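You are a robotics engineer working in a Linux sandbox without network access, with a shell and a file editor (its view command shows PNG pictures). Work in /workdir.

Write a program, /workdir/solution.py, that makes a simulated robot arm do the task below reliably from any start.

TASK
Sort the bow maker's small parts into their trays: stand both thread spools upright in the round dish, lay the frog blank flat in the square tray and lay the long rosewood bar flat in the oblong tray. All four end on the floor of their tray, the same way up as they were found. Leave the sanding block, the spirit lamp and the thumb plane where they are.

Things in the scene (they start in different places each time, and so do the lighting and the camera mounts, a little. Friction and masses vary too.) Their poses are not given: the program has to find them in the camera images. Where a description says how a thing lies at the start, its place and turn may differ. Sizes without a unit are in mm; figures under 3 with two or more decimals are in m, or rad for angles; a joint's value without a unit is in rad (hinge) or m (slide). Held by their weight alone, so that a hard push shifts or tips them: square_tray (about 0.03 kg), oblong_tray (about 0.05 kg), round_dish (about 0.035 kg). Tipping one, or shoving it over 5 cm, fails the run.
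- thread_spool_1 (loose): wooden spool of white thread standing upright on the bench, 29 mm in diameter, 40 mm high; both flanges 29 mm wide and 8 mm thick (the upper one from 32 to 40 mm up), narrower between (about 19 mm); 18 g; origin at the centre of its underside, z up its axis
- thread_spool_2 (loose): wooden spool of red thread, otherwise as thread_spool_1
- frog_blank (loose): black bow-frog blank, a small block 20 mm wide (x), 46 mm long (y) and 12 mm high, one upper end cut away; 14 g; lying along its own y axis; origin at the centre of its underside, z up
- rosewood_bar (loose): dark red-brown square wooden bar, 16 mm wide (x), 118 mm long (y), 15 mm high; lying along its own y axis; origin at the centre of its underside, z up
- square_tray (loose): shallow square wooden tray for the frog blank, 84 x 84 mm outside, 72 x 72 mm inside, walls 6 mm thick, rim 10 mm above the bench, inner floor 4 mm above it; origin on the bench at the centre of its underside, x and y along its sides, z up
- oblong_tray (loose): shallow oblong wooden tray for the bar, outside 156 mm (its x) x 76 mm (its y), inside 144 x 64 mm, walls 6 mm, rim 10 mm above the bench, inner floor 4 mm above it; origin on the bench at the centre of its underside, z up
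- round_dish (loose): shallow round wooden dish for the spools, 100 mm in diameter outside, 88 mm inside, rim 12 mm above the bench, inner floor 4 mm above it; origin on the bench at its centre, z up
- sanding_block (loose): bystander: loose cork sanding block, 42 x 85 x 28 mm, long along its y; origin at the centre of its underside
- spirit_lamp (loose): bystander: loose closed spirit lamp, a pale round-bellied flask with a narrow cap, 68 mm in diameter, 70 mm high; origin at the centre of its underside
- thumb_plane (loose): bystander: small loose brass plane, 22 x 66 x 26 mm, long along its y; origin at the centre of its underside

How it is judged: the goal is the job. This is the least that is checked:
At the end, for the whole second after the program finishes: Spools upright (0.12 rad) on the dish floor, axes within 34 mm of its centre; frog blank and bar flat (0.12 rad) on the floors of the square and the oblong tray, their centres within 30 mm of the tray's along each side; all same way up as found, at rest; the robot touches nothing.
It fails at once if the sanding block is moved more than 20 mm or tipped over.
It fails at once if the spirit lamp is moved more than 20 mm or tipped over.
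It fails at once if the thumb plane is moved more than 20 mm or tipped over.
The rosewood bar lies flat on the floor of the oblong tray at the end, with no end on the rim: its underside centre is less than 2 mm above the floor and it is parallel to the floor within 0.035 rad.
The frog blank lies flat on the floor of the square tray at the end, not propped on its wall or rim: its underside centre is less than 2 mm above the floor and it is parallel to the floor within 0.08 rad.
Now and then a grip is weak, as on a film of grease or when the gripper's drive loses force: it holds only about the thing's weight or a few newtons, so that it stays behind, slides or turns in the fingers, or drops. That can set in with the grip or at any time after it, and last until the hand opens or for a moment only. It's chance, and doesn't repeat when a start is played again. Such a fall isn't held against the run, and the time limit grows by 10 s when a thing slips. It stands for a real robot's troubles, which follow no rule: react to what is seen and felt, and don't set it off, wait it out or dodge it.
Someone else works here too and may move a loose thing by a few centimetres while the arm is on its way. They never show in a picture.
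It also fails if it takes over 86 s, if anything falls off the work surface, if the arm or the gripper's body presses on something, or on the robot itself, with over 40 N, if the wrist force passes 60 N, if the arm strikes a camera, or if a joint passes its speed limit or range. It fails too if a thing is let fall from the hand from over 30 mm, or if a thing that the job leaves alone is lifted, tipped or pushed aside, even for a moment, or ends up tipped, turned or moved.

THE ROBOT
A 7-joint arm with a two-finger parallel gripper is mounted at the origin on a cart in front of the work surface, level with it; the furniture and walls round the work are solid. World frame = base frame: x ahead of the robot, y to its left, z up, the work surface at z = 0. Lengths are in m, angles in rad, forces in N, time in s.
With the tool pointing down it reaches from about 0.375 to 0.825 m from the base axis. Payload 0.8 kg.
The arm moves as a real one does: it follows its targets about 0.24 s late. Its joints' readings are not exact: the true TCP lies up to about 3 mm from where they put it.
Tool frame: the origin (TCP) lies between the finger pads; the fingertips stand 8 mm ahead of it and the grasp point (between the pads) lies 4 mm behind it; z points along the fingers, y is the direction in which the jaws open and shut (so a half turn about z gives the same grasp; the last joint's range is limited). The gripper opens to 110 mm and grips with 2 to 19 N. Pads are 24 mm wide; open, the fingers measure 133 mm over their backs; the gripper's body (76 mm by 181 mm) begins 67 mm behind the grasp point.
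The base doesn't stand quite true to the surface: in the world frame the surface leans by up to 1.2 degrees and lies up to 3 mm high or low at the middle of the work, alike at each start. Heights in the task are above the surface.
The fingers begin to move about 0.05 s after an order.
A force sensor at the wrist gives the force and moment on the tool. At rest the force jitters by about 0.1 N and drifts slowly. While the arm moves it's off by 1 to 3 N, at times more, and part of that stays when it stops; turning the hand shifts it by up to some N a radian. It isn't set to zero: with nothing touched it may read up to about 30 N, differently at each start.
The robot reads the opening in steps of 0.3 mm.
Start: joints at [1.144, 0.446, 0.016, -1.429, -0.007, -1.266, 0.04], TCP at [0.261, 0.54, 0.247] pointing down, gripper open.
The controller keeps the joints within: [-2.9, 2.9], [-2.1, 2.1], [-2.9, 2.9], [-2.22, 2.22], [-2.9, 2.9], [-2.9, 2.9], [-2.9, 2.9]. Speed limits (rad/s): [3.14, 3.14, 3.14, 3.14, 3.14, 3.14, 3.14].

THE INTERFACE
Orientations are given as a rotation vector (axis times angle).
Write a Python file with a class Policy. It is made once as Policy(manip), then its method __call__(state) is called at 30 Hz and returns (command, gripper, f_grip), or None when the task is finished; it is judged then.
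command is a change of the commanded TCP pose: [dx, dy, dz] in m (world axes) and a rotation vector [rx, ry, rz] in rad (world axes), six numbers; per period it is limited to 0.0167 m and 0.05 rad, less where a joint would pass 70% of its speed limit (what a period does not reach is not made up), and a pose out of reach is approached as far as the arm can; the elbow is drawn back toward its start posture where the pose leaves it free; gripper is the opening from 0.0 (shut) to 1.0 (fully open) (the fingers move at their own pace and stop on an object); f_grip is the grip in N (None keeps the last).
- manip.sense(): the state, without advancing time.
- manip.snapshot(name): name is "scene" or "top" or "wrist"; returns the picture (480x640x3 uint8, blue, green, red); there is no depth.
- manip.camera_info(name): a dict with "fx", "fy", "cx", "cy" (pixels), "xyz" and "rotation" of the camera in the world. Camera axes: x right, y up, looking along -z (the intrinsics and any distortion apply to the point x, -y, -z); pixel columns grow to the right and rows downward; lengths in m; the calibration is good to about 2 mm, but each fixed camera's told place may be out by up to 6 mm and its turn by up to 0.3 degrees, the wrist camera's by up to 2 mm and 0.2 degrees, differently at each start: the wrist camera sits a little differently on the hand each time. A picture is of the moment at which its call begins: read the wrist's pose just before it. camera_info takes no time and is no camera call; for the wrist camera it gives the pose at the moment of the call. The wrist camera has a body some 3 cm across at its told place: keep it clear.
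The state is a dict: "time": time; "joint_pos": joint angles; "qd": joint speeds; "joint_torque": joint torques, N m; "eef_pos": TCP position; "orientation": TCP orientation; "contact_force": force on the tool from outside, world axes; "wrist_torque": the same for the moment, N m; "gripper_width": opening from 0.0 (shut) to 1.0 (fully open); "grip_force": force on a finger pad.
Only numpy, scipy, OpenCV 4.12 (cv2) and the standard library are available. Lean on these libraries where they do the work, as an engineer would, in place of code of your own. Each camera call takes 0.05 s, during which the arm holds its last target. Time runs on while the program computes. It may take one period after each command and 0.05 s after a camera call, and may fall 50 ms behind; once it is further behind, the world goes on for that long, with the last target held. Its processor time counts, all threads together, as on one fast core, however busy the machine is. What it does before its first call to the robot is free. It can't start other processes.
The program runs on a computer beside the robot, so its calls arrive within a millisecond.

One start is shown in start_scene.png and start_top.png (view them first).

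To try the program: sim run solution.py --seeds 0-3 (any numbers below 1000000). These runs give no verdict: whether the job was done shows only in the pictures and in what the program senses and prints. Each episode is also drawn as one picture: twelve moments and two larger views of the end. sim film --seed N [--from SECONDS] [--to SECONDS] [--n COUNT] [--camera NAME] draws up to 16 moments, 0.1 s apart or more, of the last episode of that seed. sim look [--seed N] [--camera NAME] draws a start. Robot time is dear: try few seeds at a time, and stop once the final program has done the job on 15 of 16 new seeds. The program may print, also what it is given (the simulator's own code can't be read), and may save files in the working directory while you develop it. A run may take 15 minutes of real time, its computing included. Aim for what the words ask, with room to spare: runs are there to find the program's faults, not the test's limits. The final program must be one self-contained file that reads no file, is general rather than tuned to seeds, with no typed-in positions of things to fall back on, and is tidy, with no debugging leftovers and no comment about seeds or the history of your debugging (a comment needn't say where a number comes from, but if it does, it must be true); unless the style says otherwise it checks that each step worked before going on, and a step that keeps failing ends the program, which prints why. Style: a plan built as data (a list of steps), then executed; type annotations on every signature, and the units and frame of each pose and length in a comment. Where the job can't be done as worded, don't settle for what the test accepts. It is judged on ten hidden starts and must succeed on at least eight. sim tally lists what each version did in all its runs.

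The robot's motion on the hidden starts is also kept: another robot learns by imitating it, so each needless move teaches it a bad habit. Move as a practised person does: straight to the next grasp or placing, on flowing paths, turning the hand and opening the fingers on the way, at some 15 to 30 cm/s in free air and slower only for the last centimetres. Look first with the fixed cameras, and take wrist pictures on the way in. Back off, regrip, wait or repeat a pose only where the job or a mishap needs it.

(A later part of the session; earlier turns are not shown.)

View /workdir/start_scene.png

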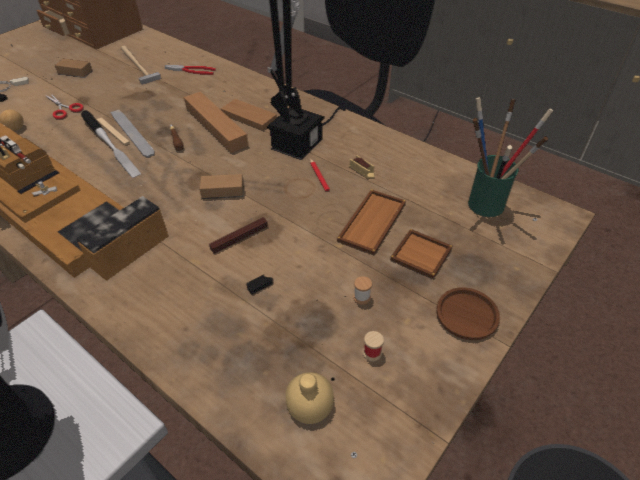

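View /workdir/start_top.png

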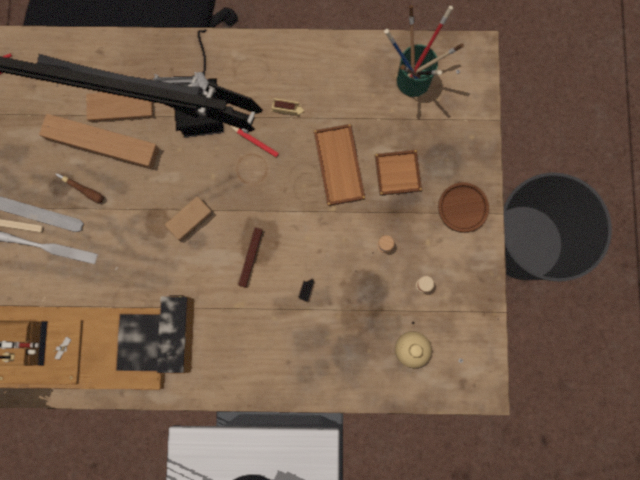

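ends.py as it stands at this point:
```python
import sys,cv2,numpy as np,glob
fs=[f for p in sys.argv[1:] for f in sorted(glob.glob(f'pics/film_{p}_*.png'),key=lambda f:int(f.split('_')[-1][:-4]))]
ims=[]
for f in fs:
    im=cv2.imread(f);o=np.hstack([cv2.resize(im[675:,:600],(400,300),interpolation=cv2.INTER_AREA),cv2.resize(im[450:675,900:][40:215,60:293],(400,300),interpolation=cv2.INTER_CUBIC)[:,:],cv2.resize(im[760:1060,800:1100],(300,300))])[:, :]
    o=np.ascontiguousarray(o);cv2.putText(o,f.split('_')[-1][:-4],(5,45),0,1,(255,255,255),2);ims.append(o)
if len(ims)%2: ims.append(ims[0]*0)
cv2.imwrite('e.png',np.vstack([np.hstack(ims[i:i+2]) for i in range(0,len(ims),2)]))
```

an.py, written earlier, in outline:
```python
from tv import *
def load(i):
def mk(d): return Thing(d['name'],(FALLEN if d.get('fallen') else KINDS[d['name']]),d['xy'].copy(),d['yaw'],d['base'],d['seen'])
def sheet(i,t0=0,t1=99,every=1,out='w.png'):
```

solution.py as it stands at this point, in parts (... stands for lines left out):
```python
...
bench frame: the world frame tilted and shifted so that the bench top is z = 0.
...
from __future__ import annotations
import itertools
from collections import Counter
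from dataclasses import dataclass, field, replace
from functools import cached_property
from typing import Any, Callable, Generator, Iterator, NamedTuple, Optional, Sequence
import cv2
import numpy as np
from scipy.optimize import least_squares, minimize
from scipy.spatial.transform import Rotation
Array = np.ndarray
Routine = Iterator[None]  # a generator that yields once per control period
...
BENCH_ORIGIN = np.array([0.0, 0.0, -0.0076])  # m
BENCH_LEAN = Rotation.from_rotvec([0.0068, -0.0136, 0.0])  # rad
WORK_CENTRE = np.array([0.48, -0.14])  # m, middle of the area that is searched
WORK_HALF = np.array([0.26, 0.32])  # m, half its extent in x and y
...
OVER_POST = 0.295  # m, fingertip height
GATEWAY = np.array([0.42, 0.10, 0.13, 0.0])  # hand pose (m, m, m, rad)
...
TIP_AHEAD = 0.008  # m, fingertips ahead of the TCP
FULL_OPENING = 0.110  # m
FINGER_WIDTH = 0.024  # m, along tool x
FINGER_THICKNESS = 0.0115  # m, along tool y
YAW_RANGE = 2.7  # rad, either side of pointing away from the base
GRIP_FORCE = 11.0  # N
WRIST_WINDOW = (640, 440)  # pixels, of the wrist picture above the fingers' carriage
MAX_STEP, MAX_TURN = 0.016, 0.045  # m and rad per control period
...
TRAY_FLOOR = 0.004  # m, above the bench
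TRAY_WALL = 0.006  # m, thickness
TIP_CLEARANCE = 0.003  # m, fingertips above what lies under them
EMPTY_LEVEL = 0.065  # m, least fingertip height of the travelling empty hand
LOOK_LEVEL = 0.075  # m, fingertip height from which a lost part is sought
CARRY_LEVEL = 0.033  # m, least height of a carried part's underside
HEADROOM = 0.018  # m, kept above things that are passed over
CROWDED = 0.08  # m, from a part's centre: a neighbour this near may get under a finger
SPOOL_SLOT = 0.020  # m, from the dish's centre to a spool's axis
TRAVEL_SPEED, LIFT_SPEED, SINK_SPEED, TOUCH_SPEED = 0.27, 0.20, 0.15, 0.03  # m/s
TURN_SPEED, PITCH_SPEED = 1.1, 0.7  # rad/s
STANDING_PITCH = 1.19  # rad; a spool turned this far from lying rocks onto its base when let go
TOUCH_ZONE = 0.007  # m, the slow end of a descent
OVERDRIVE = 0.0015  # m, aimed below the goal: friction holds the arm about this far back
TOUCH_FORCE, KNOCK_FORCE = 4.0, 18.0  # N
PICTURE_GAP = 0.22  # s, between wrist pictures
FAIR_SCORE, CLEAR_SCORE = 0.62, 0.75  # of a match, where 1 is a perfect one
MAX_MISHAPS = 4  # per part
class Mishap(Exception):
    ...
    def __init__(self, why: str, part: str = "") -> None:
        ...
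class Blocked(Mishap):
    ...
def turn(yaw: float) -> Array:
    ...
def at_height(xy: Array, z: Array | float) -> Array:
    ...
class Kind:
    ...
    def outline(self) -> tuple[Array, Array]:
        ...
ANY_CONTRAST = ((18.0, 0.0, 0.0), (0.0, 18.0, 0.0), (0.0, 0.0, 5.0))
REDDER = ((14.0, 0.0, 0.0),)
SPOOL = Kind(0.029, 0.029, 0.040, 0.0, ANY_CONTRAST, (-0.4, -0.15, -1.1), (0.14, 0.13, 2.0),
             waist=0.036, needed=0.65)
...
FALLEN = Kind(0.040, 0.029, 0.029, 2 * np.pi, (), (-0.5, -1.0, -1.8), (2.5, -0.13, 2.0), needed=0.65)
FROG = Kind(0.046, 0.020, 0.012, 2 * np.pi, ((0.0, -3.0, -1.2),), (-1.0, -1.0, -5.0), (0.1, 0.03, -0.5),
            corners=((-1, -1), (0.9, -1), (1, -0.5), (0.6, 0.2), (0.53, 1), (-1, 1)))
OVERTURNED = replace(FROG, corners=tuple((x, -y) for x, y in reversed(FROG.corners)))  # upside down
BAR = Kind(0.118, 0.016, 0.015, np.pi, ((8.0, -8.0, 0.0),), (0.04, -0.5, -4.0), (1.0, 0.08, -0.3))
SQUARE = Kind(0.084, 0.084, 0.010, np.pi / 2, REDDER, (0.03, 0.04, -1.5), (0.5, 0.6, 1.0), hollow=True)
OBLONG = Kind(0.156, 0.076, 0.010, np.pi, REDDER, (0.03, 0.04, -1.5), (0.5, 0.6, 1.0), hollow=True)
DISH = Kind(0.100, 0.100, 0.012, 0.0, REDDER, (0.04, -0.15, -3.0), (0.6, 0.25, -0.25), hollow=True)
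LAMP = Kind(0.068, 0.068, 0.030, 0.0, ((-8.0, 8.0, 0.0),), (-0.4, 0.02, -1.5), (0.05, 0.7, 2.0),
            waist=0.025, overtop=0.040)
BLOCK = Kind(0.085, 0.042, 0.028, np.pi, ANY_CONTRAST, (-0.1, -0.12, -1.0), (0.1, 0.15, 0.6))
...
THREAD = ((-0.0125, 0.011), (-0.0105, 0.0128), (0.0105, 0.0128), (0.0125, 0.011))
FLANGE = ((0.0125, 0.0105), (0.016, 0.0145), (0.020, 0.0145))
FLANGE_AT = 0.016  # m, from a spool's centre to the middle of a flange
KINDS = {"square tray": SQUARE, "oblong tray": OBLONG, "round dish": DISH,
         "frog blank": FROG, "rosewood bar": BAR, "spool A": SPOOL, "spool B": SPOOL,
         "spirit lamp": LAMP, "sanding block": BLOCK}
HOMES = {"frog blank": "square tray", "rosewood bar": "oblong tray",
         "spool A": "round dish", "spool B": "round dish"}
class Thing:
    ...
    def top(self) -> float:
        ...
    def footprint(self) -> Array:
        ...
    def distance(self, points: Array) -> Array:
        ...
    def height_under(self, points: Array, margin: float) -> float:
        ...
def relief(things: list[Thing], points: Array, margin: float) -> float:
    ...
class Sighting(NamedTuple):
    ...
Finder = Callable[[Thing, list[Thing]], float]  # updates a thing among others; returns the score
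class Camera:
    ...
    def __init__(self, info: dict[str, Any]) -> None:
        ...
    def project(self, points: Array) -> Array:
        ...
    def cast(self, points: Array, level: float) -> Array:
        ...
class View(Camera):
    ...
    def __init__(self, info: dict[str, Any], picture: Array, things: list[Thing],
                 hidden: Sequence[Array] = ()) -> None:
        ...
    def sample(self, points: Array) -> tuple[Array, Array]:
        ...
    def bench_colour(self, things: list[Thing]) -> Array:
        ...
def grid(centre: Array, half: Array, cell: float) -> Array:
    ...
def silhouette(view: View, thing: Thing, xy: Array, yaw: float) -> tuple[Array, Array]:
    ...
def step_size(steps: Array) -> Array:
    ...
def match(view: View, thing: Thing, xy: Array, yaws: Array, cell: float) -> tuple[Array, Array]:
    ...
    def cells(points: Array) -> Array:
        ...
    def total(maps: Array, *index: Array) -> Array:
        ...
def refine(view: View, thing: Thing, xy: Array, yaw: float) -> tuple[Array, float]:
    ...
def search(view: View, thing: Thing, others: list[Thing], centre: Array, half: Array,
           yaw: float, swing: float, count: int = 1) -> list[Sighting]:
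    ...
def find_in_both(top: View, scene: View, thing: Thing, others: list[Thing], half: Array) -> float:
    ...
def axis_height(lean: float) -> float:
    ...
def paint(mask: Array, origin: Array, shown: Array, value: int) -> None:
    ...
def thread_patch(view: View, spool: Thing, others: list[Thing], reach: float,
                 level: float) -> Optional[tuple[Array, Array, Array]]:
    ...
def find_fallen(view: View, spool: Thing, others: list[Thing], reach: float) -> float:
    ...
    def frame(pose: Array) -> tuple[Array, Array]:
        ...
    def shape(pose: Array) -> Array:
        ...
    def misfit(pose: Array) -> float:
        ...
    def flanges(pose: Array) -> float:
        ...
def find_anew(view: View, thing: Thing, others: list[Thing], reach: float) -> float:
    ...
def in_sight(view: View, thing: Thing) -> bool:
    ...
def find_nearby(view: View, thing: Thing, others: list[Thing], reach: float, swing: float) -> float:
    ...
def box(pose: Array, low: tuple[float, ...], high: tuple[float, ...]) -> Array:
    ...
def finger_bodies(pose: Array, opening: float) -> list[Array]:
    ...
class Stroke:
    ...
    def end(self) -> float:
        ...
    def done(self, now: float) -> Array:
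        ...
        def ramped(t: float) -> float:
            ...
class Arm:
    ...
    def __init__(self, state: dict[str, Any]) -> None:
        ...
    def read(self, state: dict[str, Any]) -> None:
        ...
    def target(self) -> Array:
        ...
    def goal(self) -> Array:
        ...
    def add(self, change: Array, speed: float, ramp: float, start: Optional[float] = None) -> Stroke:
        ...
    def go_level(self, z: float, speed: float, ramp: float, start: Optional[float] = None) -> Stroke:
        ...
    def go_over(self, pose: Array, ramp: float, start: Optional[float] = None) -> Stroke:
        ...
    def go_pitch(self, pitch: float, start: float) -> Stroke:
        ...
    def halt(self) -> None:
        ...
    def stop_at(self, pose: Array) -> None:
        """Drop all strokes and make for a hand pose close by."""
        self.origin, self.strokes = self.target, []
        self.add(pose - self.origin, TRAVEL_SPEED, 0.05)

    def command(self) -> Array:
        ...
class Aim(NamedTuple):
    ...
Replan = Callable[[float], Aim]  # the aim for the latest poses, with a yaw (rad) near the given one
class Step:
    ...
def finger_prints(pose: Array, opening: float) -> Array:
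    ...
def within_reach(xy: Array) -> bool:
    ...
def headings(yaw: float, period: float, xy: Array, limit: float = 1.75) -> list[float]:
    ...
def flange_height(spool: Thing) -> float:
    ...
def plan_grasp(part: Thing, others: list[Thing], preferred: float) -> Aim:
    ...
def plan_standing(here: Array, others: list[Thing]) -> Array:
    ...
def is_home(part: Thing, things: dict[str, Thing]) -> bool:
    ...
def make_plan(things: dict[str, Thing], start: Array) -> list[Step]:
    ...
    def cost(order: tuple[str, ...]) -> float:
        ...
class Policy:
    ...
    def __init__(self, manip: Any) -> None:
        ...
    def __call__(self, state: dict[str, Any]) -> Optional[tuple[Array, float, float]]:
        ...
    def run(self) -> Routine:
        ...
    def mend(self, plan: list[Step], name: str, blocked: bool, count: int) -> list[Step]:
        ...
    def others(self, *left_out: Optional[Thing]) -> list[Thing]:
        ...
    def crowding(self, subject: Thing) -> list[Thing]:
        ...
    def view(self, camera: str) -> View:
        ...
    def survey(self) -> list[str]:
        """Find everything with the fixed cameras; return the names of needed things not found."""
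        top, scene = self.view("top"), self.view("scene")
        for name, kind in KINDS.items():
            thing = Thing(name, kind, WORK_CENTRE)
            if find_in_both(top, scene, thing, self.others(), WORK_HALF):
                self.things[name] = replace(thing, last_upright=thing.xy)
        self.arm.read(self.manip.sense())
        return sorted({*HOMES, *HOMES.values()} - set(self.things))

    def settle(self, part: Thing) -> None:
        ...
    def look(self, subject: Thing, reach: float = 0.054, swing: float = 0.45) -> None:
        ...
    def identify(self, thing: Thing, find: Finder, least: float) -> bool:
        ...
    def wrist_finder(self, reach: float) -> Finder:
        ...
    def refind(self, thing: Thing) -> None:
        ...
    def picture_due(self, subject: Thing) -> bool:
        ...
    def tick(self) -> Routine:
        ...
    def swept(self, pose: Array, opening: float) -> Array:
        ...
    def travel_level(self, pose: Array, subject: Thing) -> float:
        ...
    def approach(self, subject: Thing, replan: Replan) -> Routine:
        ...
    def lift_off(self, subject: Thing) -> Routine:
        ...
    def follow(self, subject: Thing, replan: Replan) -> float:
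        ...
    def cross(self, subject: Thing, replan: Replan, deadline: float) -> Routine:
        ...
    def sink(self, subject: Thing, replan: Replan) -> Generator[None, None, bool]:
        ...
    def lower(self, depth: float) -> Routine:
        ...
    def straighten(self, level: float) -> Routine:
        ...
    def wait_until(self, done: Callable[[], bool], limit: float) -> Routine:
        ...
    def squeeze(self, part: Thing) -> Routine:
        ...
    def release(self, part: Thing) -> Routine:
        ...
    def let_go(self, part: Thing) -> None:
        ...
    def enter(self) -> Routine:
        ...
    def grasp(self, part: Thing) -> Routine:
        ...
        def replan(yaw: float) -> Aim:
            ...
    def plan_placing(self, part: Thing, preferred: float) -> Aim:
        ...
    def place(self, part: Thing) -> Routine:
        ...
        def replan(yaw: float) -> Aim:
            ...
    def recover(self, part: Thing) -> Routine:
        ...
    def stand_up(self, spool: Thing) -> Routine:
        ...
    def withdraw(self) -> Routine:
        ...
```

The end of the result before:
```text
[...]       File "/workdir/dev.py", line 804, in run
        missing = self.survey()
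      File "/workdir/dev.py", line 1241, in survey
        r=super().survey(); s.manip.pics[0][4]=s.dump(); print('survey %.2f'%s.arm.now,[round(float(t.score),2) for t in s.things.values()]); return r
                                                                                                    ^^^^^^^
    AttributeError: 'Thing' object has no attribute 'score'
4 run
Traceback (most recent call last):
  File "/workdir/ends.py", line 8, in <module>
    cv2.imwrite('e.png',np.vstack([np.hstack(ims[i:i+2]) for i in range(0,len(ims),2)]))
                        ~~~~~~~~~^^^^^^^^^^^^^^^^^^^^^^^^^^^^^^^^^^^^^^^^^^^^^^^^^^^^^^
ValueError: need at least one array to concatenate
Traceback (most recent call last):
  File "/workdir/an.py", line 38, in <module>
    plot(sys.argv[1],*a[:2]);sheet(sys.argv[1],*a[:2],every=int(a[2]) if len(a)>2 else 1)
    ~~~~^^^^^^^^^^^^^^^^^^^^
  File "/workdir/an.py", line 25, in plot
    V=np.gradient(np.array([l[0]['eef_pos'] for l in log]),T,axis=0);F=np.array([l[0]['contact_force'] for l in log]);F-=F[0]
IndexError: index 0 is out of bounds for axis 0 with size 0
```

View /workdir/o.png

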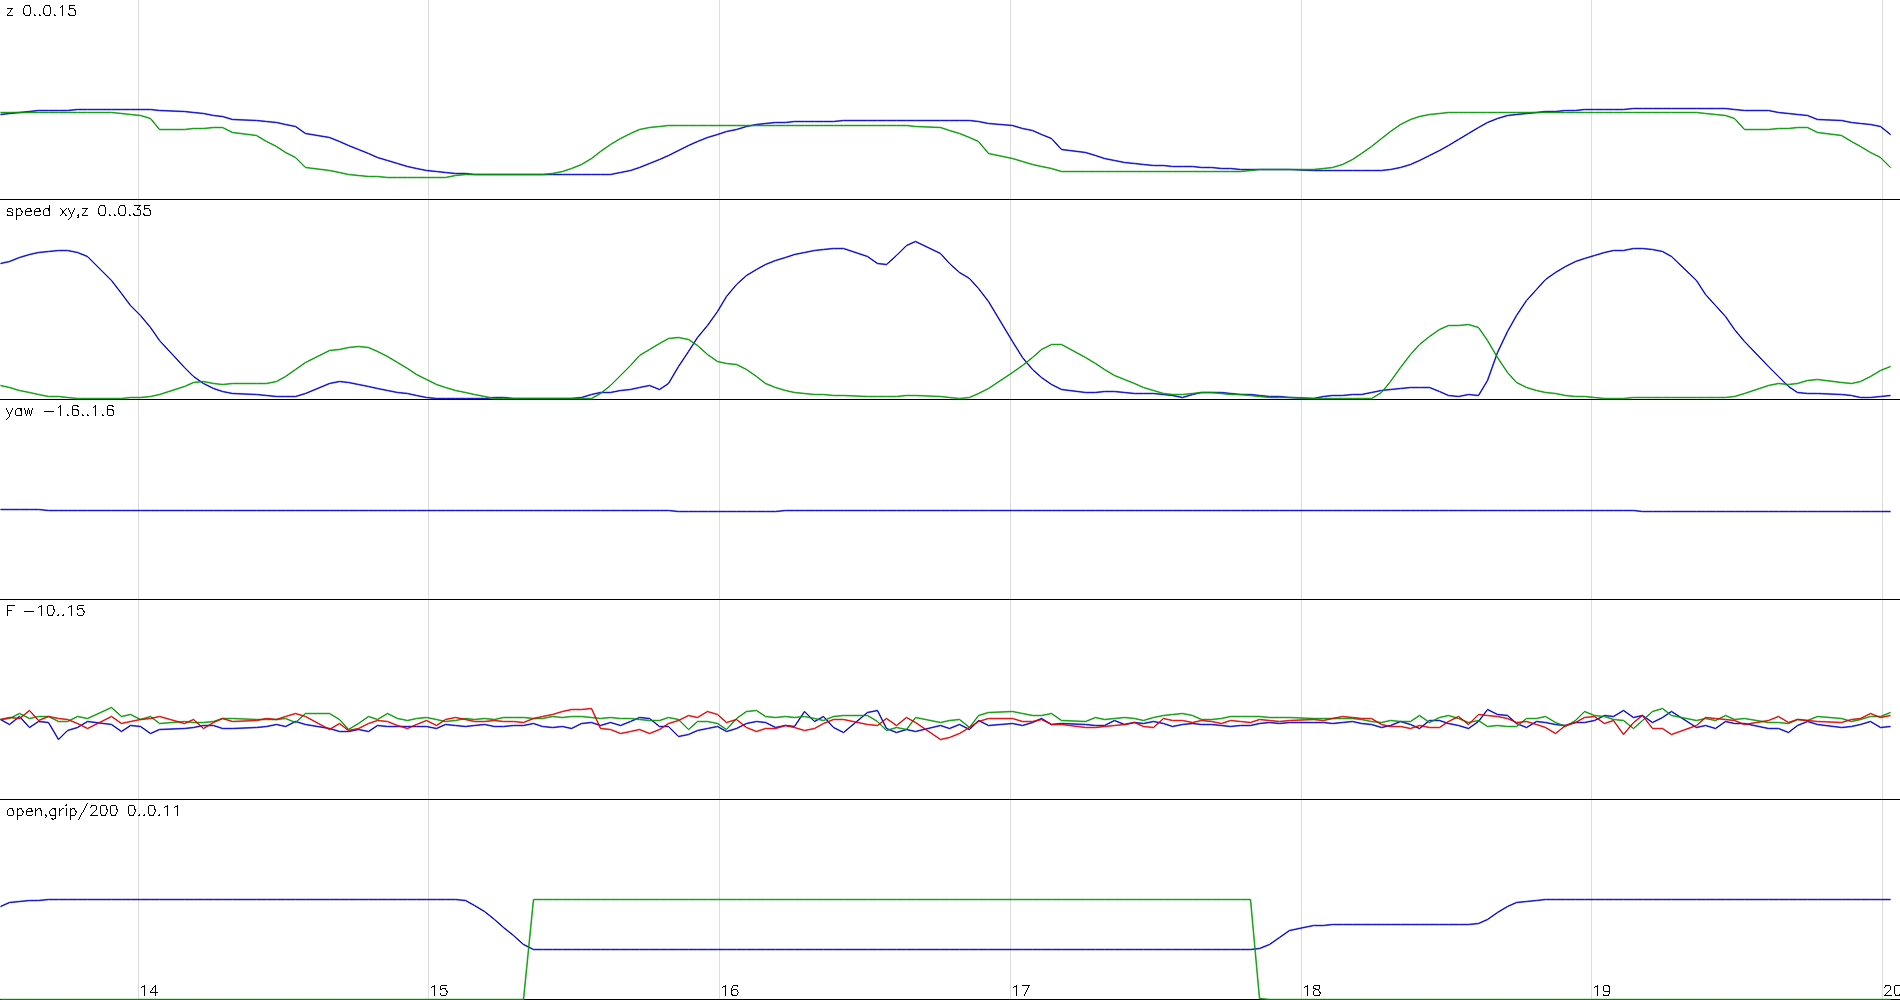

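```bash
cd /workdir; python3 - <<'E'
s=open('solution.py').read()
def rep(a,b):
    global s
    assert s.count(a)>=1,(s.count(a),a)
    s=s.replace(a,b)
rep("                self.things[name] = replace(thing, last_upright=thing.xy)\n","                thing.last_upright = thing.xy\n                self.things[name] = thing\n")
rep("        self.origin, self.strokes = self.target, []\n        self.add(pose - self.origin, TRAVEL_SPEED, 0.05)\n","        self.origin, self.strokes = pose.copy(), []\n")
open('solution.py','w').write(s)
E
python3 mk.py; rm d/run_*; sim run dev.py --seeds 18,19,21,23 | sed 's/np.float64//g' | tee out.txt | grep -v drawn;python3 ends.py $(grep -o "film_[0-9]*" out.txt | head -1 | cut -c6-); python3 an.py -20.856 | grep z
cat > op.py <<'E'
from an import *
for f in sorted(glob.glob('d/run_*')):
    log,pics,ev=pickle.load(open(f,'rb'));o=[]
    for a,b in zip(log,log[1:]):
        if not b[4] and a[1][2]>.046>=b[1][2]: o.append('%.0f/%.0f'%(b[0]['gripper_width']*110,b[3]*1000))
    print(f,o)
E
python3 op.py
```

View /workdir/o.png

```text
seed 18: ran (25.7 s, 1.42 s of it while the program computed)
  peaks (forces smoothed over 0.04 s; joint_speed as a share of its limit): {'wrist_N': 4.85, 'joint_speed': 0.37}; upsets: ['thread_spool_1 was moved 35 mm at 3.4 s']
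  printed:
    id -8.543
    survey 0.79 [1.0, 0.99, 0.98, 0.85, 0.9, 1.0, 1.0, 0.95, 0.92]
    23.7 s: all four parts are in their trays.
seed 19: ran (24.84 s, 1.09 s of it while the program computed)
  peaks (forces smoothed over 0.04 s; joint_speed as a share of its limit): {'wrist_N': 5.87, 'joint_speed': 0.26}
  printed:
    id -6.459
    survey 0.53 [0.99, 0.99, 1.0, 0.81, 0.9, 1.0, 0.99, 0.93, 0.97]
    22.9 s: all four parts are in their trays.
seed 21: ran (25.82 s, 1.23 s of it while the program computed)
  peaks (forces smoothed over 0.04 s; joint_speed as a share of its limit): {'wrist_N': 5.05, 'joint_speed': 0.27}
  printed:
    id -9.799
    survey 0.47 [0.99, 1.0, 1.0, 0.88, 0.96, 1.0, 0.97, 0.96, 0.96]
    23.7 s: all four parts are in their trays.
seed 23: ran (24.87 s, 1.27 s of it while the program computed)
  peaks (forces smoothed over 0.04 s; joint_speed as a share of its limit): {'wrist_N': 5.84, 'joint_speed': 0.26}; upsets: ['thread_spool_1 was moved 27 mm at 3.3 s']
  printed:
    id -20.856
    survey 0.76 [1.0, 1.0, 1.0, 0.83, 0.91, 1.0, 1.0, 0.95, 0.92]
    23.0 s: all four parts are in their trays.
4 run
2.79 z196 *rosr 0.75 [-4.7 -1.1]
3.04 z150 *rosr 0.98 [-0.6  2. ]
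3.29 z99 *rosr 0.96 [-0.1  1. ] | sank 0.99 [-7.9 -0.4]
3.54 z77 *rosr 0.99 [-0.1  0.6] | sank 0.80 [-0.2  2. ]
3.79 z54 *rosr 1.00 [-0.2  0.1]
5.61 z46 *obly 0.71 [-4.7  3.2]
5.86 z47 *obly 0.73 [-0.3  1.4]
6.11 z40 *obly 0.82 [0.  0.2]
6.99 z13 *rosr 0.75 [-0.5 -0.9]
7.91 z72 *frok 0.71 [-7.2  3.4] | rosr 0.86 [ 0.8 -0.5]
8.16 z74 *frok 0.97 [ 2.4 -0.5] | spoA 0.98 [18. 17.]
8.41 z73 *frok 0.99 [ 0.2 -0. ] | spoA 0.97 [ 0.4 -0.1]
8.66 z64 *frok 0.99 [ 0.1 -0. ]
8.91 z34 *frok 0.85 [-0.1  0.2]
10.72 z70 *squy 0.73 [-3.   2.8] | spoA 0.96 [-0.7  1.8]
10.97 z70 *squy 0.89 [-0.4  1.6]
11.22 z67 *squy 0.85 [-0.8  0.6]
11.47 z43 *squy 0.84 [0.1 0.1]
12.26 z12 squy 0.82 [0.2 0. ] | *frok 0.73 [-0.4 -2.2]
13.11 z67 squy 0.98 [0.7 0.1] | frok 1.00 [0.2 1.3] | *spoB 0.05 [0. 0.]
13.36 z71 squy 0.82 [0.4 0.2] | frok 0.97 [0.1 0.2] | *spoB 1.00 [-4.   5.1]
13.61 z70 frok 0.82 [-0.1 -0. ] | spoA 0.86 [0.3 2.1] | *spoB 0.97 [0.1 0. ]
13.86 z63 frok 0.79 [ 0.1 -0.1] | *spoB 0.99 [ 0. -0.]
15.44 z59 squy 0.91 [-0.1 -0.2] | *rouh 0.73 [-3.5  6.4] | frok 1.00 [-0.  -0.1]
15.69 z61 squy 0.77 [-1.1 -0.7] | *rouh 0.91 [-1.  -0.7] | frok 1.00 [-0.2 -0.6]
15.94 z62 *rouh 0.84 [-1.1 -0.2] | frok 0.84 [-0.7 -1.1] | rosr 0.80 [-1.7  2.8]
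16.19 z53 *rouh 0.81 [-0.9 -0. ]
16.98 z31 *spoB 0.81 [-3.  -4.7]
18.32 z74 rosr 0.84 [ 1.6 -1.1] | *spoA 0.63 [-0.8 -1.1]
18.57 z73 *spoA 0.99 [ 0.7 -0.4]
18.82 z64 *spoA 0.98 [0.2 0.1]
20.54 z60 obly 0.82 [0.4 1.5] | *rouh 0.70 [2.3 0.6] | rosr 0.96 [-0.4  0.4]
20.79 z61 obly 0.79 [-0.6  0.4] | *rouh 0.83 [-0.4  0. ] | spoB 1.00 [-0.5 -1. ]
21.04 z56 *rouh 0.86 [-0.6  0.4] | spoB 1.00 [ 0.3 -0. ]
22.12 z29 rouh 0.81 [0.1 0.3] | *spoA 0.63 [-0.2 -0.8] | spoB 1.00 [0.2 0. ]
22.91 z68 rouh 0.86 [ 0.  -0.1] | *spoA 0.93 [-0.  -0.2] | spoB 1.00 [-0.4  0.1]
d/run_-20.856.pkl ['45/42', '41/29', '55/55', '55/55']
d/run_-6.459.pkl ['48/46', '42/42', '55/55', '55/55']
d/run_-8.543.pkl ['43/42', '48/46', '55/55', '55/55']
d/run_-9.799.pkl ['56/55', '48/46', '43/42', '55/55']
```

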